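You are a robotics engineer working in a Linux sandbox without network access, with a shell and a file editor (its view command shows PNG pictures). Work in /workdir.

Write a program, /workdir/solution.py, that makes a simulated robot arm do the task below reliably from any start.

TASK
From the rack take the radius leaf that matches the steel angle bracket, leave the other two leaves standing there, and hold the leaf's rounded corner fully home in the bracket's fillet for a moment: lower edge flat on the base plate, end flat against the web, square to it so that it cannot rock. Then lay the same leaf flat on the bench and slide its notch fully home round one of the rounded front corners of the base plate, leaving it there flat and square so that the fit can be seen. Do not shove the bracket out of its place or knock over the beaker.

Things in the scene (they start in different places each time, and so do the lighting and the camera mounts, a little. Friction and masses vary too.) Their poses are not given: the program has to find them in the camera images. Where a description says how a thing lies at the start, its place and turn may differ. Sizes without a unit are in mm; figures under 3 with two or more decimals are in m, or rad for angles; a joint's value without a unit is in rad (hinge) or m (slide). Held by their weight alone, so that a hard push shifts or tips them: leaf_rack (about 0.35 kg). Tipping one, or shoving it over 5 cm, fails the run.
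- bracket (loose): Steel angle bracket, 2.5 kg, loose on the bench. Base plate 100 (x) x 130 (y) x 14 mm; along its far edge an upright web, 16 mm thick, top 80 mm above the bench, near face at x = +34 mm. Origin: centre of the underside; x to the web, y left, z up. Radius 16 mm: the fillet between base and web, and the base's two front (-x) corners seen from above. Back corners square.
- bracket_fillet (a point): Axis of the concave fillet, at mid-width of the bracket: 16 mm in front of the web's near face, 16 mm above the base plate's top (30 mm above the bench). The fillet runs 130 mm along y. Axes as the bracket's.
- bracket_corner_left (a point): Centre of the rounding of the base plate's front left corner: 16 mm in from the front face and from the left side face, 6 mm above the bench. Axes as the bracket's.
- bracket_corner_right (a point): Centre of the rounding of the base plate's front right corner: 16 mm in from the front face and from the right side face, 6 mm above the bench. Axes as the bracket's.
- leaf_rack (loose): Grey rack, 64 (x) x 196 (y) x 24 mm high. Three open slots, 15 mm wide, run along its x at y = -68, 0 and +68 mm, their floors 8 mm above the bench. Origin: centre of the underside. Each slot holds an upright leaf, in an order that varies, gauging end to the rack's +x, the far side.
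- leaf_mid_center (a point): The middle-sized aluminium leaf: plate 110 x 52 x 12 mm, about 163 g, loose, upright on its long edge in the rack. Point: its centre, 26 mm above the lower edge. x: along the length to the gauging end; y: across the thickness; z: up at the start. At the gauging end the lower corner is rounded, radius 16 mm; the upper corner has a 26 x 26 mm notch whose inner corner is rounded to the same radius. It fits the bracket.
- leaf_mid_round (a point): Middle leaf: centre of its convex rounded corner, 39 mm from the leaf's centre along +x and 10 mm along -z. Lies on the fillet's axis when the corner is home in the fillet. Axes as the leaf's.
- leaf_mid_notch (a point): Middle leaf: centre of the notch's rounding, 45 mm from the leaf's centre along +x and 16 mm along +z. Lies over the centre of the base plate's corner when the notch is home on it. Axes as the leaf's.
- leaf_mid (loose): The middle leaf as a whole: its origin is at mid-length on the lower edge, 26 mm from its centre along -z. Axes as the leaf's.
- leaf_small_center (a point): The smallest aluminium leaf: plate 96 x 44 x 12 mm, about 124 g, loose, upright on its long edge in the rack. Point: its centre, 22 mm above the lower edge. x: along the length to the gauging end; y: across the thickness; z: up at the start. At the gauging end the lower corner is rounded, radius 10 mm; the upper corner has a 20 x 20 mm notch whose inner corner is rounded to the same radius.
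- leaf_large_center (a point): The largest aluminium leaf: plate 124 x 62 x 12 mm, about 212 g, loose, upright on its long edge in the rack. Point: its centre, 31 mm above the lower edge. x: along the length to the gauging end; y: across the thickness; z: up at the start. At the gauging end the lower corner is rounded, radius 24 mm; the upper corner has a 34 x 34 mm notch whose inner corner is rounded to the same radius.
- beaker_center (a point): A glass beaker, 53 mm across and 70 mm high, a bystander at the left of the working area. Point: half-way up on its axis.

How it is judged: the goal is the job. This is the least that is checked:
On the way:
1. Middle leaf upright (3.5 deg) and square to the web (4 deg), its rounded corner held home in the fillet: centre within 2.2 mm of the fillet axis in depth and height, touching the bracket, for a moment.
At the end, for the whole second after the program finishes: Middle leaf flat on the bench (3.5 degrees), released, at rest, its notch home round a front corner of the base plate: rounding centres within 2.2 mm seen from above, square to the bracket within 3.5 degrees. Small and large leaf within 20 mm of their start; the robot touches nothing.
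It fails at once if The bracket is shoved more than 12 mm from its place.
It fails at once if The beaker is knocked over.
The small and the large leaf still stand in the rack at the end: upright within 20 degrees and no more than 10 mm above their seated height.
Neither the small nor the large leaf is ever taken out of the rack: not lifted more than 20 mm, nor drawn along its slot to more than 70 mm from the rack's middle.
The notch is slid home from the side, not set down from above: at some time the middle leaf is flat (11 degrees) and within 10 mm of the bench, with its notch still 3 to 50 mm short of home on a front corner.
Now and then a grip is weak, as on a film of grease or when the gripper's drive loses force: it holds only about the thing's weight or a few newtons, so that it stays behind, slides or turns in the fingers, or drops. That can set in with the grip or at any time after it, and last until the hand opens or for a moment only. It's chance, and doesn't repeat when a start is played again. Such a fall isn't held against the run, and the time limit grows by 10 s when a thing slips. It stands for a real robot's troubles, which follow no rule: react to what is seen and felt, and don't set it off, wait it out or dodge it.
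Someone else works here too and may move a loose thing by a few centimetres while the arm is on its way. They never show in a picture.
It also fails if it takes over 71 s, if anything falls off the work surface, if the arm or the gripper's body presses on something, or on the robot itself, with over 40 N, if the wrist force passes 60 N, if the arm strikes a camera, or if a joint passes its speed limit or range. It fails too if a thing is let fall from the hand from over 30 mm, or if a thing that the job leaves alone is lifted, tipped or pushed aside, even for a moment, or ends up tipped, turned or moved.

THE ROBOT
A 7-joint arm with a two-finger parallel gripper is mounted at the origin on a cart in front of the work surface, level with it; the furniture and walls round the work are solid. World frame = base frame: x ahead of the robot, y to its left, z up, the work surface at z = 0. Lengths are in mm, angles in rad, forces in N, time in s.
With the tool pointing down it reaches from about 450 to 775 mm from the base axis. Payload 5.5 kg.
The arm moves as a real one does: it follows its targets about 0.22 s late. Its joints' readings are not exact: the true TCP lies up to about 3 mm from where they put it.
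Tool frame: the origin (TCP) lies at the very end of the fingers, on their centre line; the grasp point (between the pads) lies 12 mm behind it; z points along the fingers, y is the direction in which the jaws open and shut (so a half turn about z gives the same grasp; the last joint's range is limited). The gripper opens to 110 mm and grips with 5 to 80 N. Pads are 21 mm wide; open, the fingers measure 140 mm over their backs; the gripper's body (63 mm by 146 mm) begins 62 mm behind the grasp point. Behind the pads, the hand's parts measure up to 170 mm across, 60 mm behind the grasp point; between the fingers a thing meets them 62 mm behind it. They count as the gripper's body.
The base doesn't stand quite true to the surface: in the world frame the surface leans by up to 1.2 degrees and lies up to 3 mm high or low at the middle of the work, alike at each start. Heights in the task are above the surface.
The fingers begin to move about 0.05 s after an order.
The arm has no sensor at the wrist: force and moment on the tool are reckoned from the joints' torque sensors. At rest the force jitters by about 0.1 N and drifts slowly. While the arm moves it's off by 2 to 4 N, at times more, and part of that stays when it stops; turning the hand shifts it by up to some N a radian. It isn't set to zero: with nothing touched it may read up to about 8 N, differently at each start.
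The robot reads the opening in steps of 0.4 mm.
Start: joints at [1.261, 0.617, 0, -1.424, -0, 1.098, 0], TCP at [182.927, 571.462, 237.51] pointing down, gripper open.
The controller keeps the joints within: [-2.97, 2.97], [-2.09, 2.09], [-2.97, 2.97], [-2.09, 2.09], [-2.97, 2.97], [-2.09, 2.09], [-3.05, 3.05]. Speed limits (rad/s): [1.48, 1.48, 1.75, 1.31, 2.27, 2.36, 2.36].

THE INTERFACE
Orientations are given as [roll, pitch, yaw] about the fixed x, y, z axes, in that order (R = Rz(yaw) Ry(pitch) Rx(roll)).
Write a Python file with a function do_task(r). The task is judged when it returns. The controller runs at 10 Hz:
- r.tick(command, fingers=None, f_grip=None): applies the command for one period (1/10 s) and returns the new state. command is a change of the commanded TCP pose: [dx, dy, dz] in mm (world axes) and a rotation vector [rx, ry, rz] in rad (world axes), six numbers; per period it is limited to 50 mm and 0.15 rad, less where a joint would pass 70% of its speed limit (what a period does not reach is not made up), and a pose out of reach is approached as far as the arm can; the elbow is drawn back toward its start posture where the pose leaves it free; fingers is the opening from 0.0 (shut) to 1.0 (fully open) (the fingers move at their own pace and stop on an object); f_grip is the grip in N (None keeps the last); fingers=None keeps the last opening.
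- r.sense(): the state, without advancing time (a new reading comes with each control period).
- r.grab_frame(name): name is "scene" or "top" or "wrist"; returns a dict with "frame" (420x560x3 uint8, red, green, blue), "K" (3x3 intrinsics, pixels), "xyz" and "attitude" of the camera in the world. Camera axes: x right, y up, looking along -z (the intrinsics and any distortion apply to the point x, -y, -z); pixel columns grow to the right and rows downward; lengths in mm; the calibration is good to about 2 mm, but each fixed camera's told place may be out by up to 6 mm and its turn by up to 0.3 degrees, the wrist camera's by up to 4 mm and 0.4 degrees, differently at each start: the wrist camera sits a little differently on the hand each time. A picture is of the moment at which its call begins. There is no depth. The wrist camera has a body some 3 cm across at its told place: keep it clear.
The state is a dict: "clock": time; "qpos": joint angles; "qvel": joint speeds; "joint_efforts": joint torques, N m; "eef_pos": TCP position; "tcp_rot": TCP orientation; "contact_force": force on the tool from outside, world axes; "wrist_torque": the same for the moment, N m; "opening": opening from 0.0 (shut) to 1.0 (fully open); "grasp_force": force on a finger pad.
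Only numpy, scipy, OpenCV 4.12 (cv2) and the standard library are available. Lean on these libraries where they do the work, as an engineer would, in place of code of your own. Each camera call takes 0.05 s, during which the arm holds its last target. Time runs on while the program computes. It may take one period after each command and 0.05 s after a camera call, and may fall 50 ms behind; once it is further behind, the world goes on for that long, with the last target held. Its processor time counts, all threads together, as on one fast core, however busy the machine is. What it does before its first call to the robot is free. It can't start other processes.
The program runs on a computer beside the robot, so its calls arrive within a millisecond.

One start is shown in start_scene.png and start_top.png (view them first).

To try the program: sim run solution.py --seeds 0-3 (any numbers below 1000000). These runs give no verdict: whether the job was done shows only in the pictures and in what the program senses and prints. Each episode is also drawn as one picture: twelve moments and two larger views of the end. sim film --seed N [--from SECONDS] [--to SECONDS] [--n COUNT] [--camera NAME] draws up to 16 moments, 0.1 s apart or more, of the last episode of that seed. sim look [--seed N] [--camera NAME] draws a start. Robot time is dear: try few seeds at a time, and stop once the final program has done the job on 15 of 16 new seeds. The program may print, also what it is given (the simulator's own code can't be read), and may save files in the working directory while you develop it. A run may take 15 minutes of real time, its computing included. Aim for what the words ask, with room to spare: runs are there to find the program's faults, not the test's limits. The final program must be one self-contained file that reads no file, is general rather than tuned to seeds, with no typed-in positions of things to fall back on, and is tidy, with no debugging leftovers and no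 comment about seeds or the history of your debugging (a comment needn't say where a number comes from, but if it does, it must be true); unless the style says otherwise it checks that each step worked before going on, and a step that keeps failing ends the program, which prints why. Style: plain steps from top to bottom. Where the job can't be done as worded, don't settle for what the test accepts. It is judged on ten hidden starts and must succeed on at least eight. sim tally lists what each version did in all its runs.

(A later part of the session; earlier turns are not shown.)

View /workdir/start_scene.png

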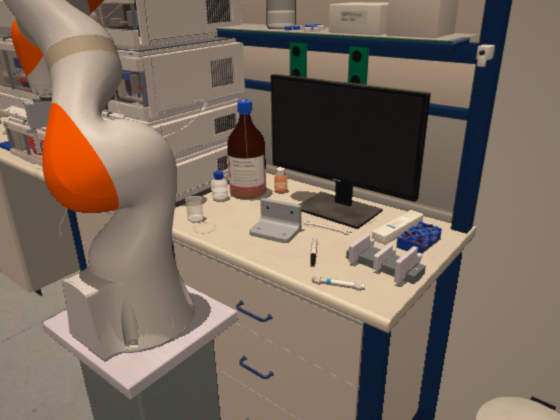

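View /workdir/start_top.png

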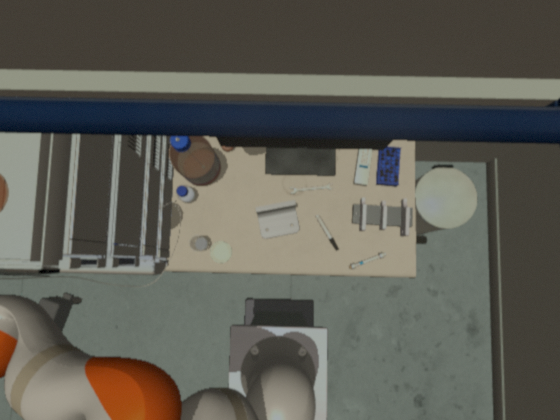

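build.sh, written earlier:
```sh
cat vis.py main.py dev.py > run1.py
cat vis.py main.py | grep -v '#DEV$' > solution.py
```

```bash
cd /workdir && sh build.sh; wc solution.py; cat -n solution.py | sed -n 1,420p
```

```bash
cd /workdir && cat -n solution.py | sed -n 421,860p
```

```bash
cd /workdir && cat -n solution.py | sed -n '861,$p'; cat build.sh; ls pics | tail -30
```

```text
 1077  5894 46323 solution.py
     1	import itertools
     2	
     3	import cv2
     4	import numpy as np
     5	from scipy.optimize import least_squares
     6	from scipy.spatial.transform import Rotation
     7	
     8	cv2.setNumThreads(1)
     9	
    10	TRIES = 3
    11	FULL_GAP = 110.0
    12	LIGHT_GRIP = 12.0            # N: the leaf turns or slides in the pads before anything is forced
    13	FIRM_GRIP = 50.0             # N: for turning the leaf by a corner
    14	PRESS = 9.0                  # N: more than turns the leaf in a light grip, so it must be lying level
    15	CREEP = 0.3                  # mm per period while feeling for contact
    16	CARRY = 100.0                # height of the leaf's lower edge while it is carried
    17	STAND_OFF = 10.0             # room left to the web while the leaf comes down
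    18	GRIP_HEIGHT = 24.0           # fingertips above the upright leaf's lower edge
    19	CENTROID_X = -6.0            # of the leaf, from its mid-length
    20	FLAT_GAP = 66.0              # jaws round the flat leaf's 52 mm
    21	TIP_ANGLE = np.radians(20)   # the leaf's balance is lost at 14 degrees
    22	RAISE_ANGLE = np.radians(86)  # a fallen leaf is turned this far and settles upright
    23	LOWERING = 34.0              # how far the finger draws away to let the leaf down
    24	BENCH_FRONT = 332.0          # x of the bench's front edge, with a margin
    25	BENCH_BACK = 655.0           # x where the monitor's foot and the stores begin
    26	NO_ROOM = 700.0              # a crowding cost that means something lies in the way
    27	DOWN = np.array([0.0, 0.0, -1.0])
    28	
    29	# ---------------------------------------------------------------- poses (4x4, mm)
    30	
    31	
    32	def pose(x=0.0, y=0.0, z=0.0, roll=0.0, pitch=0.0, yaw=0.0):
    33	    T = np.eye(4)
    34	    T[:3, :3] = Rotation.from_euler("xyz", [roll, pitch, yaw]).as_matrix()
    35	    T[:3, 3] = x, y, z
    36	    return T
    37	
    38	
    39	inv = np.linalg.inv
    40	
    41	
    42	def apply(T, points):
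    43	    return np.asarray(points) @ T[:3, :3].T + T[:3, 3]
    44	
    45	
    46	def heading(T):
    47	    return np.arctan2(T[1, 0], T[0, 0])
    48	
    49	
    50	def rotvec(T):
    51	    return Rotation.from_matrix(T[:3, :3]).as_rotvec()
    52	
    53	
    54	def close(A, B, distance, angle):
    55	    change = inv(A) @ B
    56	    return np.linalg.norm(change[:3, 3]) < distance and np.linalg.norm(rotvec(change)) < angle
    57	
    58	
    59	# ---------------------------------------------------------------- shapes (lists of convex parts)
    60	
    61	
    62	def box(xs, ys, zs):
    63	    return np.array(list(itertools.product(xs, ys, zs)), float)
    64	
    65	
    66	def arc(a, b, radius, start, stop):
    67	    t = np.radians(np.linspace(start, stop, 6))
    68	    return [(a + radius * c, b + radius * s) for c, s in zip(np.cos(t), np.sin(t))]
    69	
    70	
    71	def slab(outline, half):
    72	    """An outline in x and z, drawn out along y."""
    73	    return np.array([(x, y, z) for x, z in outline for y in (-half, half)], float)
    74	
    75	
    76	def cove(corner, curve, half):
    77	    """The material between a sharp inner corner and its rounding."""
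    78	    return [slab([corner, p, q], half) for p, q in zip(curve, curve[1:])]
    79	
    80	
    81	def leaf_shape(length, height, radius):
    82	    """Origin at mid-length on the lower edge."""
    83	    end, x, z = length / 2, length / 2 - radius - 10, height - radius - 10
    84	    lower = [(-end, 0), *arc(end - radius, radius, radius, -90, 0), (end, z), (-end, z)]
    85	    return [slab(lower, 6), box((-end, x), (-6, 6), (0, height)),
    86	            *cove((x, z), arc(x + radius, z + radius, radius, 180, 270), 6)]
    87	
    88	
    89	def leaf_edges(length, height, radius):
    90	    """What shows of an upright leaf from above: three edges across it, then four along it."""
    91	    end, x, z = length / 2, length / 2 - radius - 10, height - radius - 10
    92	    across = [box([u], (-5, 5), [w]) for u, w in ((end, z), (x, height), (-end, height))]
    93	    return across + [box(us, [y], [w]) for us, w in (((-end, x), height), ((end - 10, end), z))
    94	                     for y in (-6, 6)]
    95	
    96	
    97	def placed(T, shape):
    98	    return [apply(T, part) for part in shape]
    99	
   100	
   101	SIZES = (96, 44, 10), (110, 52, 16), (124, 62, 24)
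   102	LEAF, LEAF_EDGES = leaf_shape(*SIZES[1]), leaf_edges(*SIZES[1])
   103	PLATE = [(50, 65), *arc(-34, 49, 16, 90, 180), *arc(-34, -49, 16, 180, 270), (50, -65)]
   104	BRACKET = [np.array([(x, y, z) for x, y in PLATE for z in (0, 14)], float),
   105	           box((34, 50), (-65, 65), (0, 80)), *cove((34, 14), arc(18, 30, 16, -90, 0), 65)]
   106	RACK = [box((-32, 32), (-98, 98), (0, 24))]
   107	SLOTS = [pose(y=y, z=8) for y in (-68, 0, 68)]
   108	LOADED_RACK = RACK + [part for slot in SLOTS for part in placed(slot, LEAF[:2])]
   109	
   110	# The leaf's goals in the bracket's frame: in the fillet, and the four ways round a front corner.
   111	NOTCH = np.array([45.0, 0.0, 42.0])
   112	IN_FILLET = pose(-21, 0, 14)
   113	HOMES = [pose(-34, 49 * side, 6, roll * side, 0, yaw * side) @ pose(*-NOTCH)
   114	         for side in (-1, 1) for roll, yaw in ((np.pi / 2, 0), (-np.pi / 2, -np.pi / 2))]
   115	RUN_UP = pose(x=-6, z=-6)        # from a home: where the slide starts
   116	LAY_DOWN = pose(x=-13, z=-9)     # from a home: the nearest place to lay the leaf
   117	
   118	
   119	def patch(xs, zs):
   120	    return box(np.arange(xs[0], xs[1] + 1, 4), [0], np.arange(zs[0], zs[1] + 1, 4))
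   121	
   122	
   123	# What a flat leaf and the fingers beside it cover of the bench, and the hand with its camera.
   124	SLIDING = np.vstack([patch((-55, 29), (0, 52)), patch((31, 55), (0, 26)), patch((-20, 0), (-24, 76))])
   125	LAYING = np.vstack([SLIDING, patch((-55, 55), (-10, -2)), patch((-20, 0), (-34, -26))])
   126	RAISING = np.vstack([LAYING, patch((-85, 59), (40, 72))])
   127	BODY = np.vstack([box(np.linspace(-32, 32, 7), (-74, 74), np.linspace(73, 150, 8)),
   128	                  box((-32, 32), np.linspace(-74, 74, 15), np.linspace(73, 150, 8)),
   129	                  box((-16, 0, 16), np.linspace(-64, 64, 11), [73]),
   130	                  box((-11, 0, 11), (-52, -39, 39, 52), np.linspace(25, 61, 4)),
   131	                  box((60, 72, 84, 96), (-33, -21, -9, 3), (120, 137, 155))])
   132	BEYOND_BENCH = [box((BENCH_FRONT - 120, BENCH_FRONT), (-450, 450), [0])]
   133	
   134	
   135	# The hand frame is the tool frame turned so that z points up the fingers and x to the camera.
   136	TOOL_TO_HAND = pose(pitch=np.pi)
   137	
   138	
   139	def pads(gap):
   140	    return [box((-10.5, 10.5), (s * gap / 2, s * (gap / 2 + 3)), (0, 25)) for s in (-1, 1)]
   141	
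   142	
   143	def hand_shape(gap):
   144	    fingers = [box((-11, 11), (s * gap / 2, s * (gap / 2 + 17)), (0, 74)) for s in (-1, 1)]
   145	    return fingers + [box((-14, 14), (-85, 85), (72, 86)), box((-32, 32), (-73, 73), (85, 110))]
   146	
   147	
   148	# ---------------------------------------------------------------- pictures
   149	
   150	
   151	def told_camera(shot):
   152	    return pose(*shot["xyz"], *shot["attitude"]) @ pose(roll=np.pi)
   153	
   154	
   155	class View:
   156	    """One picture, with the camera's pose (x right, y down, z ahead)."""
   157	
   158	    def __init__(self, shot, camera=None, hidden=()):
   159	        if camera is None:
   160	            camera = told_camera(shot)
   161	        self.camera, self.hidden = camera, list(hidden)
   162	        self.P = np.asarray(shot["K"]) @ inv(camera)[:3]
   163	        self.rgb = cv2.GaussianBlur(shot["frame"].astype(np.float32), (0, 0), 0.7) + 4
   164	
   165	    def project(self, points):
   166	        h = points @ self.P[:, :3].T + self.P[:, 3]
   167	        return h[..., :2] / np.maximum(h[..., 2:], 1.0)
   168	
   169	    def sample(self, image, pixels):
   170	        return cv2.remap(image, pixels.astype(np.float32), None, cv2.INTER_LINEAR,
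   171	                         borderMode=cv2.BORDER_REPLICATE)
   172	
   173	    def hull(self, part):
   174	        """A convex part's outline: corner indices, corner pixels and the sides' outward normals."""
   175	        pixels = self.project(part)
   176	        order = cv2.convexHull(pixels.astype(np.float32), returnPoints=False).ravel()
   177	        side = np.roll(pixels[order], -1, 0) - pixels[order]
   178	        normals = side[:, ::-1] * [1, -1] / (np.linalg.norm(side, axis=1, keepdims=True) + 1e-9)
   179	        return order, pixels[order], normals
   180	
   181	    def covers(self, parts, pixels, margin=0.0):
   182	        covered = np.zeros(len(pixels), bool)
   183	        for part in parts:
   184	            _, corners, normals = self.hull(part)
   185	            covered |= (pixels @ normals.T - (corners * normals).sum(1) < margin).all(1)
   186	        return covered
   187	
   188	    def mask(self, parts, margin):
   189	        mask = np.zeros(self.rgb.shape[:2], np.uint8)
   190	        for part in parts:
   191	            cv2.fillConvexPoly(mask, np.round(self.hull(part)[1]).astype(np.int32), 1)
   192	        return cv2.dilate(mask, np.ones((2 * margin + 1,) * 2))
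   193	
   194	    def silhouette(self, shape, T, spacing=4.0, hidden=()):
   195	        """Points of the shape (in its own frame) on its visible outline, and the outline's normals."""
   196	        parts = placed(T, shape)
   197	        points, normals = [], []
   198	        for part, seen in zip(shape, parts):
   199	            order, corners, outward = self.hull(seen)
   200	            lengths = np.linalg.norm(np.roll(corners, -1, 0) - corners, axis=1)
   201	            along = np.arange(spacing / 2, lengths.sum(), spacing)
   202	            side = np.searchsorted(np.cumsum(lengths), along)
   203	            share = (np.cumsum(lengths)[side] - along)[:, None] / lengths[side, None]
   204	            points.append(share * part[order[side]] + (1 - share) * part[np.roll(order, -1)[side]])
   205	            normals.append(outward[side])
   206	        points, normals = np.vstack(points), np.vstack(normals)
   207	        pixels = self.project(apply(T, points))
   208	        keep = ~self.covers(parts, pixels + 0.2 * normals)
   209	        keep &= ~self.covers(self.hidden + list(hidden), pixels, 4.0)
   210	        keep &= ((pixels > 4) & (pixels < np.array(self.rgb.shape[1::-1]) - 5)).all(1)
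   211	        return points[keep], normals[keep]
   212	
   213	
   214	def blueness(rgb):
   215	    """Higher on metal, glass and plastic than on the yellowish bench, in light or in shadow."""
   216	    return np.log(rgb[..., 2] / rgb[..., 1])
   217	
   218	
   219	def metal_edge(inner, outer):
   220	    shade = np.abs(np.log(inner.sum(-1) / outer.sum(-1)))
   221	    tint = blueness(inner) - blueness(outer)
   222	    return np.maximum(tint, -0.3 * tint) / 0.06 + 0.6 * shade / (shade + 0.2)
   223	
   224	
   225	def any_edge(inner, outer):
   226	    return np.maximum(metal_edge(inner, outer), metal_edge(outer, inner))
   227	
   228	
   229	def black_edge(inner, outer):
   230	    return 3 * np.log(outer.sum(-1) / inner.sum(-1))
   231	
   232	
   233	def find_edges(view, pixels, normals, reach, strength):
   234	    """Offset along each normal to the strongest edge within reach, and that edge's strength."""
   235	    offsets = np.arange(-reach - 2.5, reach + 2.6, 0.5)
   236	    lines = pixels[:, None] + offsets[:, None] * normals[:, None]
   237	    across = normals[:, None, ::-1] * [1, -1]
   238	    profile = np.mean([view.sample(view.rgb, lines + k * across) for k in (-2, -1, 0, 1, 2)], 0)
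   239	    response = strength(profile[:, 3:-7], profile[:, 7:-3])
   240	    window = response.argmax(1)[:, None] + np.arange(11)
   241	    colours = np.take_along_axis(profile, window[..., None], 1)
   242	    # The edge lies at the centre of the colour step, which the strength's peak misses a little.
   243	    inner, outer = colours[:, 2], colours[:, 8]
   244	    slope = (np.diff(colours, axis=1) * (outer - inner)[:, None]).sum(2)
   245	    if strength is metal_edge:
   246	        # Blue in excess of the bench's own hue does not step at the edge of a shadow close by.
   247	        excess = colours[..., 2] - colours[..., 1] * (outer[:, 2] / outer[:, 1])[:, None]
   248	        bluer = blueness(inner) - blueness(outer) > 0.02
   249	        slope[bluer] = -np.diff(excess[bluer], axis=1)
   250	    slope = np.maximum(slope, 1e-4) ** 2
   251	    return (slope * (offsets[window[:, 1:]] - 0.25)).sum(1) / slope.sum(1), response.max(1)
   252	
   253	
   254	def fit(view, shape, T, slack, hidden=(), strength=metal_edge, reaches=(7, 4, 2)):
   255	    """Refine a pose so that the shape's outline lies on the picture's edges.
   256	
   257	    slack: how far the pose is expected to be off along and about its own axes (0 holds that axis).
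   258	    Returns the pose and the share of the outline that found an edge."""
   259	    slack = np.asarray(slack, float)
   260	    free = slack > 0
   261	    x = np.zeros(free.sum())
   262	
   263	    def moved(x):
   264	        change = np.zeros(6)
   265	        change[free] = x * slack[free]
   266	        return T @ pose(*change)
   267	
   268	    for reach in reaches:
   269	        points, normals = view.silhouette(shape, moved(x), hidden=hidden)
   270	        if len(points) < 25:
   271	            return T, 0.0
   272	        pixels = view.project(apply(moved(x), points))
   273	        offsets, peak = find_edges(view, pixels, normals, reach, strength)
   274	        edges = pixels + offsets[:, None] * normals
   275	        weight = np.clip(peak, 0, 1)
   276	
   277	        def misses(x):
   278	            return ((view.project(apply(moved(x), points)) - edges) * normals).sum(1)
   279	
   280	        def cost(x):
   281	            m = misses(x)
   282	            return np.r_[weight * m / np.hypot(1, m / (0.4 * reach)), 1.5 * x]
   283	
   284	        x = least_squares(cost, x, method="lm", xtol=1e-3, ftol=1e-3).x
   285	    return moved(x), float(np.mean((np.abs(misses(x)) < 1.0) & (peak > 0.35)))
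   286	
   287	
   288	def search(view, shape, T, xs, ys, yaws, band, hidden=(), either_way=False):
   289	    """The best of a grid of poses round T: bluer just inside the outline than just outside it."""
   290	    blue = cv2.GaussianBlur(blueness(view.rgb), (0, 0), band / 2)
   291	    blue[view.mask(view.hidden + list(hidden), 2) > 0] = np.nan
   292	    shifts = box(xs, ys, [0])
   293	    steps = (shifts @ view.P[:, :3].T).astype(np.float32)
   294	    best = -np.inf, T
   295	    for yaw in yaws:
   296	        turned = pose(*T[:3, 3], yaw=yaw) @ pose(*-T[:3, 3]) @ T
   297	        points, normals = view.silhouette(shape, turned, 2 * band)
   298	        if len(points) < 8:
   299	            continue
   300	        h = (apply(turned, points) @ view.P[:, :3].T + view.P[:, 3]).astype(np.float32)
   301	        pixels = (h[:, :2] + steps[:, None, :2]) / (h[:, 2:] + steps[:, None, 2:])
   302	        normals = (band * normals).astype(np.float32)
   303	        contrast = view.sample(blue, pixels - normals) - view.sample(blue, pixels + normals)
   304	        contrast = np.clip(np.nan_to_num(contrast) / 0.05, -1, 1)
   305	        scores = (np.minimum(2 * np.abs(contrast), 1) if either_way else contrast).mean(1)
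   306	        if scores.max() > best[0]:
   307	            best = scores.max(), pose(*shifts[scores.argmax()]) @ turned
   308	    return best[1], float(best[0])
   309	
   310	
   311	def span(half, step):
   312	    return np.arange(-(half // step), half // step + 1) * step
   313	
   314	
   315	def cross_edge(view, edge, T, reach):
   316	    """How clearly an edge across an upright leaf shows, for each half millimetre along the leaf."""
   317	    points = np.linspace(*edge, 9) + box(span(reach + 1, 0.5), [0], [0])[:, None]
   318	    colours = view.sample(view.rgb, view.project(apply(T, points))).mean(1)
   319	    return np.tanh(1.5 * any_edge(colours[:-4], colours[4:]))
   320	
   321	
   322	def slide_match(view, size, T, reach):
   323	    """Where along its length an upright leaf of this size best explains the picture, and how well."""
   324	    edges = [edge for edge in leaf_edges(*size)[:3] if len(view.silhouette([edge], T)[0])]
   325	    shifts = span(reach, 0.5)
   326	    scores = sum(cross_edge(view, edge, T, reach) for edge in edges) / 3 - 0.003 * np.abs(shifts)
   327	    return T @ pose(x=shifts[scores.argmax()]), float(scores.max())
   328	
   329	
   330	def track(view, shape, T, slack, hidden=(), reach=64):
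   331	    """The pose of a thing last seen at T, looked for round about if it is no longer there."""
   332	    found, quality = fit(view, shape, T, slack, hidden)
   333	    if quality < 0.7:
   334	        rough = T
   335	        for half, step in ((reach, 4), (12, 2)):
   336	            rough, _ = search(view, shape, rough, span(half, step), span(half, step),
   337	                              span(step / 10, step / 60), 3, hidden)
   338	        elsewhere, better = fit(view, shape, rough, slack, hidden)
   339	        if better > max(0.6, quality + 0.1):
   340	            found, quality = elsewhere, better
   341	    return found, quality
   342	
   343	
   344	# ---------------------------------------------------------------- the arm
   345	
   346	
   347	class Failure(Exception):
   348	    """The job cannot go on."""
   349	
   350	
   351	class Dropped(Exception):
   352	    """The leaf is no longer where the hand had it."""
   353	
   354	
   355	def wrist(T):
   356	    return apply(T, [0, 0, 284])
   357	
   358	
   359	def reachable(T):
   360	    """Whether the elbow can fold far enough, with the wrist clear of monitor, bottle and instruments."""
   361	    x, y, _ = wrist(T)
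   362	    return np.hypot(x, y) >= 418 and x <= 640 and y <= 290 and x + y <= 770
   363	
   364	
   365	def in_reach(T):
   366	    """T moved outward as far as the elbow needs."""
   367	    outward = wrist(T)[:2]
   368	    radius = np.linalg.norm(outward)
   369	    return pose(*(outward / radius * max(0.0, 422 - radius))) @ T
   370	
   371	
   372	class Arm:
   373	    def __init__(self, r):
   374	        self.r = r
   375	        self.state = r.sense()
   376	        self.target = self.hand
   377	        self.told_mount = self.mount = None
   378	        self.grip_force, self.gripped, self.mark = LIGHT_GRIP, 0.0, 0.0
   379	
   380	    @property
   381	    def hand(self):
   382	        return pose(*self.state["eef_pos"], *self.state["tcp_rot"]) @ TOOL_TO_HAND
   383	
   384	    @property
   385	    def gap(self):
   386	        return FULL_GAP * self.state["opening"]
   387	
   388	    def tick(self, target=None, gap=None):
   389	        target = self.target if target is None else target
   390	        command = np.r_[target[:3, 3] - self.target[:3, 3], rotvec(target @ inv(self.target))]
   391	        self.state = self.r.tick(command, None if gap is None else gap / FULL_GAP, self.grip_force)
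   392	        self.target = target
   393	        if gap is not None:
   394	            self.gripped = 0.0
   395	        if self.gap < self.gripped - 4:
   396	            raise Dropped
   397	
   398	    def move(self, goal, speed=280.0, gap=None):
   399	        """Send the hand to goal on an arc round the base, without waiting for it to arrive."""
   400	        def polar(T):
   401	            x, y, z = T[:3, 3]
   402	            return np.r_[np.hypot(x, y), np.arctan2(y, x), z,
   403	                         Rotation.from_matrix(T[:3, :3]).as_euler("xyz")]
   404	
   405	        start = polar(self.target)
   406	        d = polar(goal) - start
   407	        tilt = np.hypot(d[3], d[4])
   408	        length = np.linalg.norm([d[0], d[1] * start[0], d[2]]) + 284 * tilt
   409	        ticks = int(10 * max(length / speed, abs(d[5]) / 1.2, abs(d[5] - d[1]) / 1.3, tilt / 0.6)) + 1
   410	        rates = np.convolve(np.ones(ticks), np.ones(min(ticks, 3)))
   411	        for share in np.cumsum(rates) / rates.sum():
   412	            radius, bearing, *rest = start + share * d
   413	            self.tick(pose(radius * np.cos(bearing), radius * np.sin(bearing), *rest), gap)
   414	
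   415	    def go(self, goal, speed=280.0, gap=None):
   416	        """Move to goal and come to rest there."""
   417	        for _ in range(3):
   418	            self.move(goal, speed, gap)
   419	            for count in range(12):
   420	                before = self.hand
```

```text
   421	                self.tick()
   422	                if count and close(before, self.hand, 0.4, 0.003):
   423	                    break
   424	            if close(goal, self.hand, 2.0, 0.015):
   425	                return
   426	            self.target = self.hand
   427	        raise Failure("the arm cannot reach where it has to go")
   428	
   429	    def rise(self, height, speed=280.0):
   430	        """Straight up until the fingertips are this high."""
   431	        self.move(pose(z=max(0.0, height - self.target[2, 3])) @ self.target, speed)
   432	
   433	    def jaws(self, gap):
   434	        self.tick(gap=gap)
   435	        for _ in range(10):
   436	            before = self.gap
   437	            self.tick()
   438	            if abs(self.gap - before) < 0.5:
   439	                break
   440	
   441	    def grip(self, width, force=LIGHT_GRIP):
   442	        """Close on something of this width. From then on, losing it raises Dropped."""
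   443	        self.grip_force = force
   444	        self.jaws(0)
   445	        if abs(self.gap - width) > 3:
   446	            raise Dropped
   447	        self.gripped = self.gap
   448	
   449	    def touch(self, direction, travel, force):
   450	        """Creep until the force against the hand rises, then rest there. False if it does not."""
   451	        history = [np.dot(self.state["contact_force"], direction)]
   452	        for step in [CREEP] * round(travel / CREEP) + [0.0] * 3:
   453	            self.tick(pose(*(step * direction)) @ self.target)
   454	            history.append(np.dot(self.state["contact_force"], direction))
   455	            if max(history[-5:]) - history[-1] > force:
   456	                lag = (self.target[:3, 3] - self.hand[:3, 3]) @ direction
   457	                self.tick(pose(*(min(0.0, 0.1 - lag) * direction)) @ self.target)
   458	                self.tick()
   459	                return True
   460	        return False
   461	
   462	    def calibrate(self):
   463	        """Find how the wrist camera really sits, from where it sees the open pads."""
   464	        for _ in range(3):
   465	            view = View(self.r.grab_frame("wrist"))
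   466	            seen, quality = fit(view, pads(FULL_GAP), self.hand, [3, 3, 3, 0.003, 0.003, 0.003],
   467	                                strength=black_edge, reaches=(14, 7, 3, 2))
   468	            if quality > 0.6 and close(seen, self.hand, 10, 0.02):
   469	                self.told_mount, self.mount = inv(self.hand) @ view.camera, inv(seen) @ view.camera
   470	                return
   471	            self.go(self.target @ pose(x=-20, yaw=-0.25))
   472	        raise Failure("the wrist camera does not see the pads")
   473	
   474	    def look(self):
   475	        shot = self.r.grab_frame("wrist")
   476	        hand = told_camera(shot) @ inv(self.told_mount)
   477	        return View(shot, hand @ self.mount, placed(hand, hand_shape(self.gap)))
   478	
   479	
   480	# ---------------------------------------------------------------- what is known of the bench
   481	
   482	
   483	class Bench:
   484	    """The bracket, the rack, and a map of where other things lie."""
   485	
   486	    ORIGIN, CELL, CELLS = np.array([250.0, -500.0]), 2.0, (250, 475)
   487	
   488	    def __init__(self, top):
   489	        self.bracket, bracket_score = search(top, BRACKET[:2], pose(500, 80), span(160, 7),
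   490	                                             span(250, 7), span(0.85, 0.12), 1.5)
   491	        self.rack, rack_score = search(top, LOADED_RACK, pose(490, -200), span(160, 7),
   492	                                       span(210, 7), span(0.75, 0.12), 1.5)
   493	        if bracket_score < 0.4 or rack_score < 0.25:
   494	            raise Failure("the top camera does not show both the bracket and the rack")
   495	        self.taken = np.ones(self.CELLS, bool)
   496	        self.sighted = False
   497	        self.to_any = self.to_tall = None
   498	
   499	    @property
   500	    def height(self):
   501	        return self.bracket[2, 3]
   502	
   503	    def see_bracket(self, view, hidden=(), whole=True):
   504	        """Its height is taken only from pictures that show the whole of it."""
   505	        found, quality = track(view, BRACKET, self.bracket, [4, 4, 2 * whole, 0, 0, 0.04], hidden)
   506	        if quality > 0.5:
   507	            if self.sighted and not close(found, self.bracket, 8, 0.1):
   508	                print("The bracket is no longer where it was.")
   509	            self.bracket, self.sighted = found, True
   510	        return quality > 0.5
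   511	
   512	    def see_rack(self, view):
   513	        rough, score = search(view, LOADED_RACK, self.rack, span(64, 4), span(64, 4),
   514	                              span(0.3, 0.06), 3)
   515	        found, quality = fit(view, RACK, rough, [4, 4, 2, 0, 0, 0.04], placed(rough, LOADED_RACK[1:]))
   516	        if quality > 0.6:
   517	            self.rack = found
   518	        return quality > 0.6
   519	
   520	    def see_clutter(self, view, hidden=()):
   521	        """Mark what does not have the bench's colour. What has never been seen stays marked."""
   522	        flat = np.moveaxis(np.indices(self.CELLS), 0, -1) * self.CELL + self.ORIGIN
   523	        cells = np.dstack([flat, np.full(self.CELLS, self.height)])
   524	        pixels = view.project(cells)
   525	        shown = 1 - view.mask([*view.hidden, *hidden, *placed(self.bracket, BRACKET)], 4)
   526	        shown[[0, -1]] = shown[:, [0, -1]] = 0
   527	        beyond = cells[..., 0] < BENCH_FRONT
   528	        shown = (view.sample(shown, pixels) > 0) & ~beyond
   529	        blue = view.sample(cv2.GaussianBlur(blueness(view.rgb), (0, 0), 1.5), pixels)[shown]
   530	        bright = view.sample(view.rgb[..., 1], pixels)[shown]
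   531	        blue -= np.median(blue)
   532	        self.taken[shown] = (blue > 0.017) | (blue < -0.08) | (bright < 0.25 * np.median(bright))
   533	        self.taken[cells[..., 0] > BENCH_BACK] = True
   534	        self.taken[beyond | (~shown & (self.to_plate(cells) < 10))] = False
   535	
   536	    def measure_room(self):
   537	        """For each cell, the distance to anything, and to anything wide enough to be tall."""
   538	        low = cv2.morphologyEx(self.taken.astype(np.uint8), cv2.MORPH_OPEN, np.ones((2, 2)))
   539	        rack = self.cell(apply(self.rack, box((-64, 64), (-98, 98), [0])))
   540	        cv2.fillConvexPoly(low, cv2.convexHull(rack[:, ::-1].copy()), 1)
   541	        tall = cv2.morphologyEx(low, cv2.MORPH_OPEN, cv2.getStructuringElement(cv2.MORPH_ELLIPSE, (15, 15)))
   542	        self.to_any, self.to_tall = (self.CELL * cv2.distanceTransform(1 - mask, cv2.DIST_L2, 5)
   543	                                     for mask in (low, tall))
   544	
   545	    def cell(self, points):
   546	        cells = np.round((points[:, :2] - self.ORIGIN) / self.CELL)
   547	        return np.clip(cells, 0, np.array(self.CELLS) - 1).astype(np.int32)
   548	
   549	    def to_plate(self, points):
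   550	        """How far each point is from the bracket, seen from above; negative over it."""
   551	        return (np.abs(apply(inv(self.bracket), points)[..., :2]) - (50, 65)).max(-1)
   552	
   553	    def leaf_cost(self, leaf, footprint):
   554	        """How crowded a flat leaf and the fingers beside it would be here."""
   555	        if apply(leaf, [CENTROID_X, 0, 26])[0] < BENCH_FRONT + 12:
   556	            return np.inf
   557	        points = apply(leaf, footprint)
   558	        overhang = max(0.0, BENCH_FRONT - points[:, 0].min())
   559	        return tightness(self.to_any[tuple(self.cell(points).T)]) + 0.06 * overhang ** 2
   560	
   561	    def hand_cost(self, hands):
   562	        """How near the hand would come to the web and to other tall things in these poses."""
   563	        body = np.vstack([apply(hand, BODY) for hand in hands])
   564	        to_web = (np.abs(apply(inv(self.bracket), body) - (42, 0, 0)) - (8, 65, 80)).max(1).min()
   565	        if to_web < 5 or not all(map(reachable, hands)):
   566	            return np.inf
   567	        among_bottles = (body[:, 0] > 540) & (body[:, 1] > 190)
   568	        body = body[(body[:, 2] < self.height + 72) | among_bottles]
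   569	        return 3 * tightness(self.to_tall[tuple(self.cell(body).T)]) + max(0.0, 10 - to_web) ** 2
   570	
   571	
   572	def tightness(distances):
   573	    return 2 * max(0.0, 12 - distances.min(initial=12)) ** 2 + 20 * np.sum(distances < 2)
   574	
   575	
   576	# ---------------------------------------------------------------- grasps and places
   577	
   578	
   579	def is_flat(leaf):
   580	    return abs(leaf[2, 1]) > 0.7
   581	
   582	
   583	def on_bench(bench, leaf):
   584	    return leaf[2, 3] < bench.height + 12
   585	
   586	
   587	def down_face(leaf):
   588	    """+1 if a flat leaf lies on its +y face, else -1."""
   589	    return -np.sign(leaf[2, 1])
   590	
   591	
   592	def lying(x, y, z, yaw, face):
   593	    """A flat leaf with its centre here."""
   594	    return pose(x, y, z, -face * np.pi / 2, 0, yaw) @ pose(z=-26)
   595	
   596	
   597	def raised(leaf, angle):
   598	    """A flat leaf turned up on its lower edge."""
   599	    face = down_face(leaf)
   600	    return leaf @ pose(y=6 * face, roll=face * angle) @ pose(y=-6 * face)
   601	
   602	
   603	def upright_grasp(leaf, lean):
   604	    return leaf @ pose(CENTROID_X, 0, GRIP_HEIGHT, pitch=lean)
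   605	
   606	
   607	def flat_grasp(leaf, lean):
   608	    """The hand across the width of a flat leaf, its fingertips just clear of the bench."""
   609	    x, y, z = apply(leaf, [-10, 0, 26])
   610	    return pose(x, y, z - 1.5 + 10.5 * abs(np.sin(lean)), 0, lean, heading(leaf))
   611	
   612	
   613	def end_grasp(leaf):
   614	    """The hand between a flat leaf's back end and its notch, leaning over its upper edge."""
   615	    x, y, z = apply(leaf, [-13, 0, 42.5])
   616	    return pose(x, y, z + 2.5, 0, -np.pi / 4, heading(leaf) - down_face(leaf) * np.pi / 2)
   617	
   618	
   619	def least_lean(grasp, leaves):
   620	    """The smallest lean of the hand about its jaws that reaches the leaf in all these poses."""
   621	    for lean in np.radians([0, -5, 5, -10, 10, -15, 15, -20, 20]):
   622	        if all(reachable(grasp(leaf, lean)) for leaf in leaves):
   623	            return lean
   624	    return None
   625	
   626	
   627	def corner_cost(bench, home):
   628	    """How awkward it is to slide the leaf home this way."""
   629	    slide = [bench.bracket @ home, bench.bracket @ home @ RUN_UP]
   630	    lean = least_lean(flat_grasp, slide)
   631	    if lean is None:
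   632	        return np.inf
   633	    return (max(bench.leaf_cost(leaf, SLIDING) for leaf in slide) + 40 * abs(lean)
   634	            + bench.hand_cost([flat_grasp(leaf, lean) for leaf in slide]))
   635	
   636	
   637	def choose_corner(bench, faces=(-1, 1)):
   638	    """The ways round a corner that are open to a leaf on these faces, as (cost, home), best first."""
   639	    bench.measure_room()
   640	    homes = [(corner_cost(bench, home), home) for home in HOMES if down_face(home) in faces]
   641	    homes = sorted((option for option in homes if option[0] < NO_ROOM), key=lambda option: option[0])
   642	    if not homes:
   643	        raise Failure("neither front corner of the bracket is free and within reach")
   644	    return homes
   645	
   646	
   647	def best_spot(bench, spots, footprint, hand_poses, bound):
   648	    """Of (cost, pose) pairs for a flat leaf, the cheapest once its crowding is added, if under bound."""
   649	    best = None
   650	    for cost, spot in sorted(spots, key=lambda option: option[0]):
   651	        if cost >= bound:
   652	            break
   653	        cost += bench.leaf_cost(spot, footprint)
   654	        if cost < bound and bench.to_plate(apply(spot, footprint)).min() > 3:
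   655	            hands = hand_poses(spot)
   656	            cost += bench.hand_cost(hands) if hands else np.inf
   657	            if cost < bound:
   658	                bound, best = cost, spot
   659	    return bound, best
   660	
   661	
   662	def open_spots(bench, face, turn, near):
   663	    """Places all over the working area for a flat leaf, turned by this much from the arm's direction."""
   664	    return [(40 + 0.1 * np.hypot(x - near[0], y - near[1]),
   665	             lying(x, y, bench.height + 6, np.arctan2(y, x) + turn, face))
   666	            for x in range(400, 581, 20) for y in range(-300, 241, 20)]
   667	
   668	
   669	def plan_laying(bench, held):
   670	    """The way round a corner (in the bracket's frame), and where to lay the leaf for it."""
   671	    def hand_poses(spot):
   672	        lean = least_lean(flat_grasp, [spot, goal, goal @ RUN_UP])
   673	        if lean is None:
   674	            return []
   675	        leaning = raised(spot, np.pi / 2 - TIP_ANGLE) @ inv(held)
   676	        return [flat_grasp(spot, lean),
   677	                *(pose(*(way * (LOWERING * spot[:3, 2] + 3 * DOWN))) @ leaning for way in (0, 0.5, 1))]
   678	
   679	    bound, plan = NO_ROOM, None
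   680	    for cost, home in choose_corner(bench):
   681	        goal, face = bench.bracket @ home, down_face(home)
   682	        spots = [(3 * np.hypot(dx, dz) ** 0.5, goal @ LAY_DOWN @ pose(x=dx, z=dz))
   683	                 for dx in range(-80, 81, 20) for dz in range(-80, 81, 20)]
   684	        total, spot = best_spot(bench, spots, LAYING, hand_poses, bound - cost)
   685	        if total > 45:
   686	            spots = [option for turn in -face * np.radians([0, 45, 90, 125])
   687	                     for option in open_spots(bench, face, turn, goal[:2, 3])]
   688	            total, farther = best_spot(bench, spots, LAYING, hand_poses, total)
   689	            spot = spot if farther is None else farther
   690	        if spot is not None:
   691	            bound, plan = cost + total, (home, spot)
   692	    if plan is None:
   693	        raise Failure("there is no room to lay the leaf down")
   694	    return plan
   695	
   696	
   697	def plan_raising(bench, leaf):
   698	    """The nearest place with room to stand a flat leaf up; its own place, if that will do."""
   699	    def hand_poses(spot):
   700	        hands = [end_grasp(spot), raised(spot, RAISE_ANGLE) @ inv(spot) @ end_grasp(spot),
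   701	                 upright_grasp(raised(spot, np.pi / 2), 0)]
   702	        elbow_clear = max(wrist(hand)[1] for hand in hands) < 250
   703	        hands += [hands[0] @ pose(y=side) for side in (-11, 11)]    # wide open, the hand is broader
   704	        return hands if elbow_clear and abs(heading(spot)) < 1.0 else []
   705	
   706	    bench.measure_room()
   707	    spots = [(-60.0, leaf), *open_spots(bench, down_face(leaf), 0, leaf[:2, 3])]
   708	    cost, spot = best_spot(bench, spots, RAISING, hand_poses, NO_ROOM / 2)
   709	    if spot is None:
   710	        raise Failure("there is no room to stand the fallen leaf up")
   711	    return spot
   712	
   713	
   714	# ---------------------------------------------------------------- the steps
   715	
   716	
   717	def survey_bracket(arm, bench):
   718	    """Swing round the instrument stack and look at the bracket and what lies about it."""
   719	    arm.move(pose(125, 325, 350, yaw=1.2))
   720	    arm.move(pose(307, 168, 350, yaw=0.5))
   721	    x, y, _ = bench.bracket[:3, 3]
   722	    for back, height in ((20, 240), (50, 190), (0, 280)):
   723	        arm.go(in_reach(pose(np.clip(x - back, 480, 510), min(y, 130), height)))
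   724	        view = arm.look()
   725	        if bench.see_bracket(view):
   726	            bench.see_clutter(view)
   727	            return
   728	    raise Failure("the bracket is not to be seen")
   729	
   730	
   731	def choose_leaf(arm, bench):
   732	    """The pose of the middle-sized leaf: the order of sizes that best explains all three slots."""
   733	    for back, height in ((25, 165), (10, 135), (35, 190)):
   734	        arm.go(in_reach(bench.rack @ pose(-back, 0, height)))
   735	        view = arm.look()
   736	        if not bench.see_rack(view):
   737	            continue
   738	        matches = [[slide_match(view, size, bench.rack @ slot, 10) for size in SIZES] for slot in SLOTS]
   739	        scores = np.zeros(3)
   740	        for order in itertools.permutations(range(3)):
   741	            total = sum(matches[slot][size][1] for slot, size in enumerate(order))
   742	            scores[order.index(1)] = max(scores[order.index(1)], total)
   743	        if scores.max() > np.median(scores) + 0.15:
   744	            bench.see_clutter(view)
   745	            return matches[scores.argmax()][1][0]
   746	    raise Failure("the leaves in the rack cannot be told apart")
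   747	
   748	
   749	def see_upright(view, leaf):
   750	    leaf, score = slide_match(view, SIZES[1], leaf, 36)
   751	    leaf, quality = fit(view, LEAF_EDGES, leaf, [1, 3, 0, 0, 0, 0.03], strength=any_edge, reaches=(6, 3, 2))
   752	    if score < 0.3:
   753	        raise Dropped
   754	    return leaf
   755	
   756	
   757	def pad_cover(arm, view):
   758	    """How far up the black left pad the upright leaf reaches, roughly in mm."""
   759	    edge = box(np.linspace(-7, 3, 8), [6], [20])
   760	    pixels, lower = (view.project(apply(arm.hand, edge - [0, 0, drop])) for drop in (0, 1))
   761	    offsets, _ = find_edges(view, pixels, np.tile([1.0, 0.0], (8, 1)), 9, black_edge)
   762	    return 20 - np.median(offsets) / (lower - pixels)[:, 0].mean()
   763	
   764	
   765	def grip_upright(arm, leaf):
   766	    """Close on a standing leaf; returns its pose in the hand."""
   767	    arm.grip(12)
   768	    arm.mark = pad_cover(arm, arm.look())
   769	    held = inv(arm.hand) @ leaf
   770	    return pose(held[0, 3], 0, held[2, 3], pitch=rotvec(held)[1])
   771	
   772	
   773	def slipped(arm, view):
   774	    return abs(pad_cover(arm, view) - arm.mark) > 2.0
   775	
   776	
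   777	def pick_upright(arm, bench, leaf):
   778	    """Take the standing leaf by its middle and lift it to carrying height; returns its pose in the hand."""
   779	    racked = (np.abs((inv(bench.rack) @ leaf)[:2, 3]) < (60, 90)).all()
   780	    for _ in range(TRIES + 1):
   781	        lean = least_lean(upright_grasp, [leaf, bench.bracket @ IN_FILLET @ pose(x=-30)])
   782	        if lean is None:
   783	            raise Failure("the leaf or the fillet is out of reach")
   784	        arm.go(pose(z=52) @ upright_grasp(leaf, lean), gap=46)
   785	        view, rack = arm.look(), bench.rack
   786	        if racked and bench.see_rack(view) and not close(rack, bench.rack, 6, 0.05):
   787	            shift = bench.rack @ inv(rack)
   788	            leaf = pose(z=-shift[2, 3]) @ shift @ leaf
   789	            bench.see_clutter(view)
   790	            continue
   791	        leaf = see_upright(view, leaf)
   792	        arm.go(upright_grasp(leaf, lean), 150)
   793	        held = grip_upright(arm, leaf)
   794	        gripped = arm.target
   795	        for lift in (12, CARRY - leaf[2, 3]):
   796	            arm.go(pose(z=lift) @ gripped, 180)
   797	            if slipped(arm, arm.look()):
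   798	                break
   799	        else:
   800	            return held
   801	        print("The leaf slipped as it was lifted: setting it back.")
   802	        arm.go(gripped, 60)
   803	        arm.jaws(46)
   804	    raise Failure("the leaf cannot be lifted: it keeps slipping or being moved")
   805	
   806	
   807	def regrip_on_plate(arm, home, held):
   808	    """Stand the leaf on the base plate, let it settle, and take it afresh."""
   809	    print("The leaf gives way in the fingers: gripping it again on the base plate.")
   810	    along, _, up = (inv(home) @ arm.hand @ held)[:3, 3]
   811	    leaf = home @ pose(x=-STAND_OFF if up > 20 else min(along, 0.0))
   812	    if up > 20:
   813	        arm.go(pose(z=30) @ leaf @ inv(held), 120)
   814	    if up > 1:
   815	        arm.go(pose(z=1) @ leaf @ inv(held), 35)
   816	    arm.jaws(24)
   817	    arm.go(upright_grasp(leaf, -rotvec(held)[1]), 60)
   818	    return grip_upright(arm, leaf)
   819	
   820	
   821	def seat_in_fillet(arm, home):
   822	    """Press the leaf level on the plate, slide it up to the web and press again. True if all was felt."""
   823	    if not arm.touch(DOWN, 9, PRESS):
   824	        return False
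   825	    arm.move(pose(z=0.4) @ arm.target)
   826	    arm.tick()
   827	    return arm.touch(home[:3, 0], 7, 2.5) and arm.touch(DOWN, 3, PRESS)
   828	
   829	
   830	def gauge_fillet(arm, bench, held):
   831	    """Hold the rounded corner home in the fillet; returns the leaf's pose in the hand."""
   832	    for _ in range(TRIES):
   833	        above = pose(z=CARRY - 14) @ bench.bracket @ IN_FILLET @ pose(x=-STAND_OFF)
   834	        arm.go(in_reach(above @ inv(held)))
   835	        view, bracket, leaf = arm.look(), bench.bracket, placed(arm.hand @ held, LEAF)
   836	        if bench.see_bracket(view, leaf):
   837	            bench.see_clutter(view, leaf)
   838	            if close(bracket, bench.bracket, 10, 0.08):
   839	                break
   840	    else:
   841	        raise Failure("the bracket is not to be seen from above the fillet")
   842	
   843	    steady = not slipped(arm, view)
   844	    for _ in range(TRIES):
   845	        if not steady:
   846	            held = regrip_on_plate(arm, bench.bracket @ IN_FILLET, held)
   847	        arm.go(bench.bracket @ IN_FILLET @ pose(-5, 0, 4) @ inv(held), 130)
   848	        view = arm.look()
   849	        if not bench.see_bracket(view, placed(arm.hand @ held, LEAF)):
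   850	            raise Failure("the bracket is not to be seen from close by")
   851	        home = bench.bracket @ IN_FILLET
   852	        steady = not slipped(arm, view)
   853	        if steady:
   854	            arm.go(home @ pose(-3.5, 0, 2) @ inv(held))
   855	            steady = seat_in_fillet(arm, home)
   856	        along, _, up = (inv(home) @ arm.hand @ held)[:3, 3]
   857	        steady = steady and abs(along) < 2.5
   858	        if steady:
   859	            for _ in range(8):
   860	                arm.tick()
```

```text
   861	            arm.mark = pad_cover(arm, arm.look())
   862	            held = held @ pose(-along, 0, -up)
   863	            arm.move(home @ pose(-6, 0, 2) @ inv(held), 60)
   864	            return held
   865	    raise Failure("the leaf does not go home in the fillet")
   866	
   867	
   868	def lay_flat(arm, bench, held):
   869	    """Stand the leaf leaning on one pad and draw that finger away, so that it lowers the leaf."""
   870	    for _ in range(TRIES):
   871	        home, leaf = plan_laying(bench, held)
   872	        leaning = raised(leaf, np.pi / 2 - TIP_ANGLE) @ inv(held)
   873	        arm.rise(CARRY + 12)
   874	        arm.move(pose(z=CARRY - 12) @ leaning)
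   875	        arm.go(pose(z=28) @ leaning, 200)
   876	        view, bracket, hidden = arm.look(), bench.bracket, placed(arm.hand @ held, LEAF)
   877	        bench.see_bracket(view, hidden, whole=False)
   878	        if close(bracket, bench.bracket, 6, 0.06):
   879	            break
   880	        bench.see_clutter(view, hidden)
   881	    else:
   882	        raise Failure("the bracket does not stay in its place")
   883	    arm.go(pose(z=2) @ leaning, 35 if slipped(arm, view) else 120)
   884	    arm.touch(DOWN, 4, 3.0)
   885	    for gap in np.linspace(15, 44, 8):
   886	        arm.tick(gap=gap)
   887	    tip = apply(arm.target, [0, 22 * down_face(leaf), 0])
   888	    arm.move(pose(*(LOWERING * leaf[:3, 2])) @ pose(z=bench.height + 15 - tip[2]) @ arm.target, 30)
   889	    for _ in range(3):
   890	        arm.tick()
   891	    arm.move(pose(z=15) @ arm.target)
   892	    return leaf, home
   893	
   894	
   895	def see_flat(arm, bench, leaf):
   896	    """The flat leaf, and the bracket from the same picture so that the camera's errors cancel."""
   897	    view = arm.look()
   898	    if bench.to_plate(leaf[:3, 3]) < 110:
   899	        bench.see_bracket(view, placed(leaf, LEAF), whole=False)
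   900	    if on_bench(bench, leaf):
   901	        leaf = pose(z=bench.height + 6 - leaf[2, 3]) @ leaf
   902	        found, quality = track(view, LEAF, leaf, [4, 1, 4, 0, 0.05, 0], placed(bench.bracket, BRACKET),
   903	                               12 if arm.gripped else 40)
   904	    else:
   905	        found, quality = fit(view, LEAF, leaf, [4, 0, 4, 0, 0.05, 0], strength=any_edge)
   906	    if quality < (0.2 if arm.gripped else 0.35):
   907	        raise Dropped
   908	    return found
   909	
   910	
   911	def hover_flat(arm, bench, leaf, goals):
   912	    """Look at the flat leaf from just above it; returns it and a lean that reaches the goals too."""
   913	    lean = least_lean(flat_grasp, [leaf, *goals])
   914	    if lean is None:
   915	        raise Failure("the flat leaf or its goal is out of reach")
   916	    arm.go(pose(z=40) @ flat_grasp(leaf, lean), gap=FLAT_GAP)
   917	    return see_flat(arm, bench, leaf), lean
   918	
   919	
   920	def grip_flat(arm, bench, leaf, lean):
   921	    """Close on the flat leaf's width; returns its pose in the hand."""
   922	    grasp = flat_grasp(leaf, lean)
   923	    arm.go(pose(z=20) @ grasp, 150)
   924	    if not on_bench(bench, leaf):
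   925	        # It rests on something that a finger may meet, so feel the way down.
   926	        arm.go(pose(z=7) @ grasp, 60)
   927	        if arm.touch(DOWN, 7, 3.0):
   928	            arm.go(pose(z=1) @ arm.target)
   929	    else:
   930	        arm.go(grasp, 80)
   931	    arm.grip(52)
   932	    return inv(arm.hand) @ see_flat(arm, bench, leaf)
   933	
   934	
   935	def carry_flat(arm, bench, held, goal):
   936	    """Lift the gripped flat leaf over and set it down; returns its pose in the hand."""
   937	    lift = pose(z=20 if close(arm.hand @ held, goal, 45, 0.2) else CARRY - 8)
   938	    arm.move(in_reach(lift @ arm.target), 180)
   939	    arm.go(in_reach(lift @ goal @ inv(held)), 240)
   940	    bracket = bench.bracket
   941	    if bench.to_plate(goal[:3, 3]) < 110:
   942	        bench.see_bracket(arm.look(), placed(arm.hand @ held, LEAF), whole=False)
   943	    goal = bench.bracket @ inv(bracket) @ goal
   944	    arm.go(pose(z=3) @ goal @ inv(held), 130)
   945	    arm.touch(DOWN, 7, 4.0)
   946	    arm.go(pose(z=0.1) @ arm.target)
   947	    return inv(arm.hand) @ see_flat(arm, bench, goal)
   948	
   949	
   950	def push_home(arm, bench, held, home):
   951	    """Slide the gripped leaf to just short of the corner by sight, and the rest by touch.
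   952	
   953	    Returns the leaf's pose and whether both of the notch's faces were felt to meet the plate."""
   954	    height = arm.hand[2, 3] + 0.3
   955	    for short in (4, 2):
   956	        hand = bench.bracket @ home @ pose(x=-short, z=-short) @ inv(held)
   957	        hand[2, 3] = height
   958	        arm.go(hand, 40)
   959	        held = inv(arm.hand) @ see_flat(arm, bench, arm.hand @ held)
   960	    goal = bench.bracket @ home
   961	    felt = [arm.touch(goal[:3, axis], 3, 1.2) for axis in (2, 0)]
   962	    return arm.hand @ held, all(felt)
   963	
   964	
   965	def slide_home(arm, bench, leaf, home):
   966	    """Slide the flat leaf's notch round the corner, let go, and check the fit from above."""
   967	    felt = False
   968	    for attempt in range(TRIES + 1):
   969	        leaf, lean = hover_flat(arm, bench, leaf, [bench.bracket @ home, bench.bracket @ home @ RUN_UP])
   970	        goal = bench.bracket @ home
   971	        along, _, across = apply(inv(goal) @ leaf, NOTCH) - NOTCH
   972	        if attempt and np.hypot(along, across) < (2.0 if felt else 1.3) and close(leaf, goal, 5, 0.035):
   973	            return
   974	        if attempt == TRIES:
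   975	            break
   976	        held = grip_flat(arm, bench, leaf, lean)
   977	        in_line = -35 < along < 2 and -30 < across < 2 and close(leaf, goal, 50, 0.2)
   978	        if not in_line or not on_bench(bench, leaf):
   979	            held = carry_flat(arm, bench, held, goal @ RUN_UP)
   980	        leaf, felt = push_home(arm, bench, held, home)
   981	        arm.jaws(FLAT_GAP)
   982	        arm.rise(bench.height + 25, 150)
   983	    raise Failure("the notch does not go home on the corner")
   984	
   985	
   986	def find_dropped(arm, bench, slot):
   987	    """Look from above for the leaf near where it left the hand: lying flat, or still standing."""
   988	    (x, y, _), yaw = arm.hand[:3, 3], heading(arm.hand)
   989	    arm.jaws(min(arm.gap + 30, FULL_GAP))
   990	    arm.rise(CARRY + 30)
   991	    arm.go(in_reach(pose(min(x, 530) - 10, min(y, 190), 190)), gap=FULL_GAP)
   992	    view = arm.look()
   993	    others = placed(bench.rack, LOADED_RACK) + BEYOND_BENCH
   994	
   995	    def flat(face, height, hidden, strength):
   996	        rough, score = search(view, LEAF, lying(x, y, bench.height + height, 0, face), span(140, 5),
   997	                              span(140, 5), span(np.pi, 0.12), 4, hidden, strength is any_edge)
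   998	        leaf, quality = fit(view, LEAF, rough, [4, 0, 4, 0, 0.06, 0], hidden, strength)
   999	        return leaf, score * quality
  1000	
  1001	    leaf, score = max((flat(face, 6, others + placed(bench.bracket, BRACKET), metal_edge)
  1002	                       for face in (-1, 1)), key=lambda match: match[1])
  1003	    to_bracket = bench.to_plate([x, y, 0])
  1004	    if score < 0.35 and to_bracket < 80:
  1005	        leaf, score = max((flat(face, 20, others, any_edge) for face in (-1, 1)), key=lambda match: match[1])
  1006	        score *= bench.to_plate(apply(leaf, [CENTROID_X, 0, 26])) < 0
  1007	    if score > 0.35:
  1008	        bench.see_clutter(view, placed(leaf, LEAF))
  1009	        return leaf
  1010	
  1011	    below = pose(x, y, bench.height + 14 * (to_bracket < 0), yaw=yaw)
  1012	    places = [bench.rack @ slot] + [below @ pose(y=side) for side in span(20, 4)]
  1013	    leaf, score = max((slide_match(view, SIZES[1], place, 25) for place in places), key=lambda match: match[1])
  1014	    if score < 0.45:
  1015	        raise Failure("the leaf is lost: it is neither lying flat nor standing near where it fell")
  1016	    return leaf
  1017	
  1018	
  1019	def stand_up(arm, bench, leaf):
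  1020	    """Turn a fallen leaf upright, holding it between its back end and its notch."""
  1021	    spot = plan_raising(bench, leaf)
  1022	    if spot is leaf:
  1023	        leaf, _ = hover_flat(arm, bench, leaf, [])
  1024	    else:
  1025	        leaf, lean = hover_flat(arm, bench, leaf, [spot])
  1026	        held = carry_flat(arm, bench, grip_flat(arm, bench, leaf, lean), spot)
  1027	        leaf = arm.hand @ held
  1028	        arm.jaws(FLAT_GAP)
  1029	    arm.rise(bench.height + 45)
  1030	    arm.go(pose(z=35) @ end_grasp(leaf), gap=104)
  1031	    # The arm reads its height less truly with the hand leaning so far, so feel for the bench.
  1032	    arm.go(pose(z=8) @ end_grasp(leaf), 80)
  1033	    if not arm.touch(DOWN, 14, 3.0):
  1034	        raise Failure("the bench is not felt beside the fallen leaf")
  1035	    arm.move(pose(z=1) @ arm.target)
  1036	    arm.grip(84, FIRM_GRIP)
  1037	    held = inv(end_grasp(leaf)) @ leaf
  1038	    arm.move(pose(z=40) @ arm.target)
  1039	    arm.move(pose(z=14) @ raised(leaf, RAISE_ANGLE) @ inv(held))
  1040	    arm.go(pose(z=6) @ raised(leaf, RAISE_ANGLE) @ inv(held))
  1041	    arm.touch(DOWN, 13, 3.0)
  1042	    arm.jaws(104)
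  1043	    arm.move(pose(z=45) @ arm.target)
  1044	    return raised(leaf, np.pi / 2)
  1045	
  1046	
  1047	def do_task(r):
  1048	    arm = Arm(r)
  1049	    try:
  1050	        top = View(r.grab_frame("top"))
  1051	        arm.calibrate()
  1052	        bench = Bench(top)
  1053	        survey_bracket(arm, bench)
  1054	        leaf = choose_leaf(arm, bench)
  1055	        slot, gauged = inv(bench.rack) @ leaf, False
  1056	        for _ in range(TRIES):
  1057	            try:
  1058	                if is_flat(leaf) and not gauged:
  1059	                    leaf = stand_up(arm, bench, leaf)
  1060	                if is_flat(leaf):
  1061	                    _, home = choose_corner(bench, [down_face(leaf)])[0]
  1062	                else:
  1063	                    held = pick_upright(arm, bench, leaf)
  1064	                    if not gauged:
  1065	                        held, gauged = gauge_fillet(arm, bench, held), True
  1066	                    leaf, home = lay_flat(arm, bench, held)
  1067	                slide_home(arm, bench, leaf, home)
  1068	                break
  1069	            except Dropped:
  1070	                print("The leaf is not where the hand had it: looking for it.")
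  1071	                leaf = find_dropped(arm, bench, slot)
  1072	        else:
  1073	            raise Failure("the leaf keeps being lost")
  1074	        arm.go(in_reach(pose(z=80) @ arm.target))
  1075	        print("Done: the leaf was gauged in the fillet and lies home on a front corner.")
  1076	    except Failure as why:
  1077	        print("Stopped:", why)
cat vis.py main.py dev.py > run1.py
cat vis.py main.py | grep -v '#DEV$' > solution.py
look_17.png
look_18.png
look_19.png
look_2.png
look_20.png
look_21.png
look_22.png
look_23.png
look_24.png
look_25.png
look_26.png
look_27.png
look_28.png
look_29.png
look_3.png
look_30.png
look_31.png
look_32.png
look_4.png
look_5.png
look_6.png
look_7.png
look_8.png
look_9.png
part_0_1.png
part_1_1.png
part_2_1.png
part_3_2.png
part_4_8.png
part_5_101.png
```

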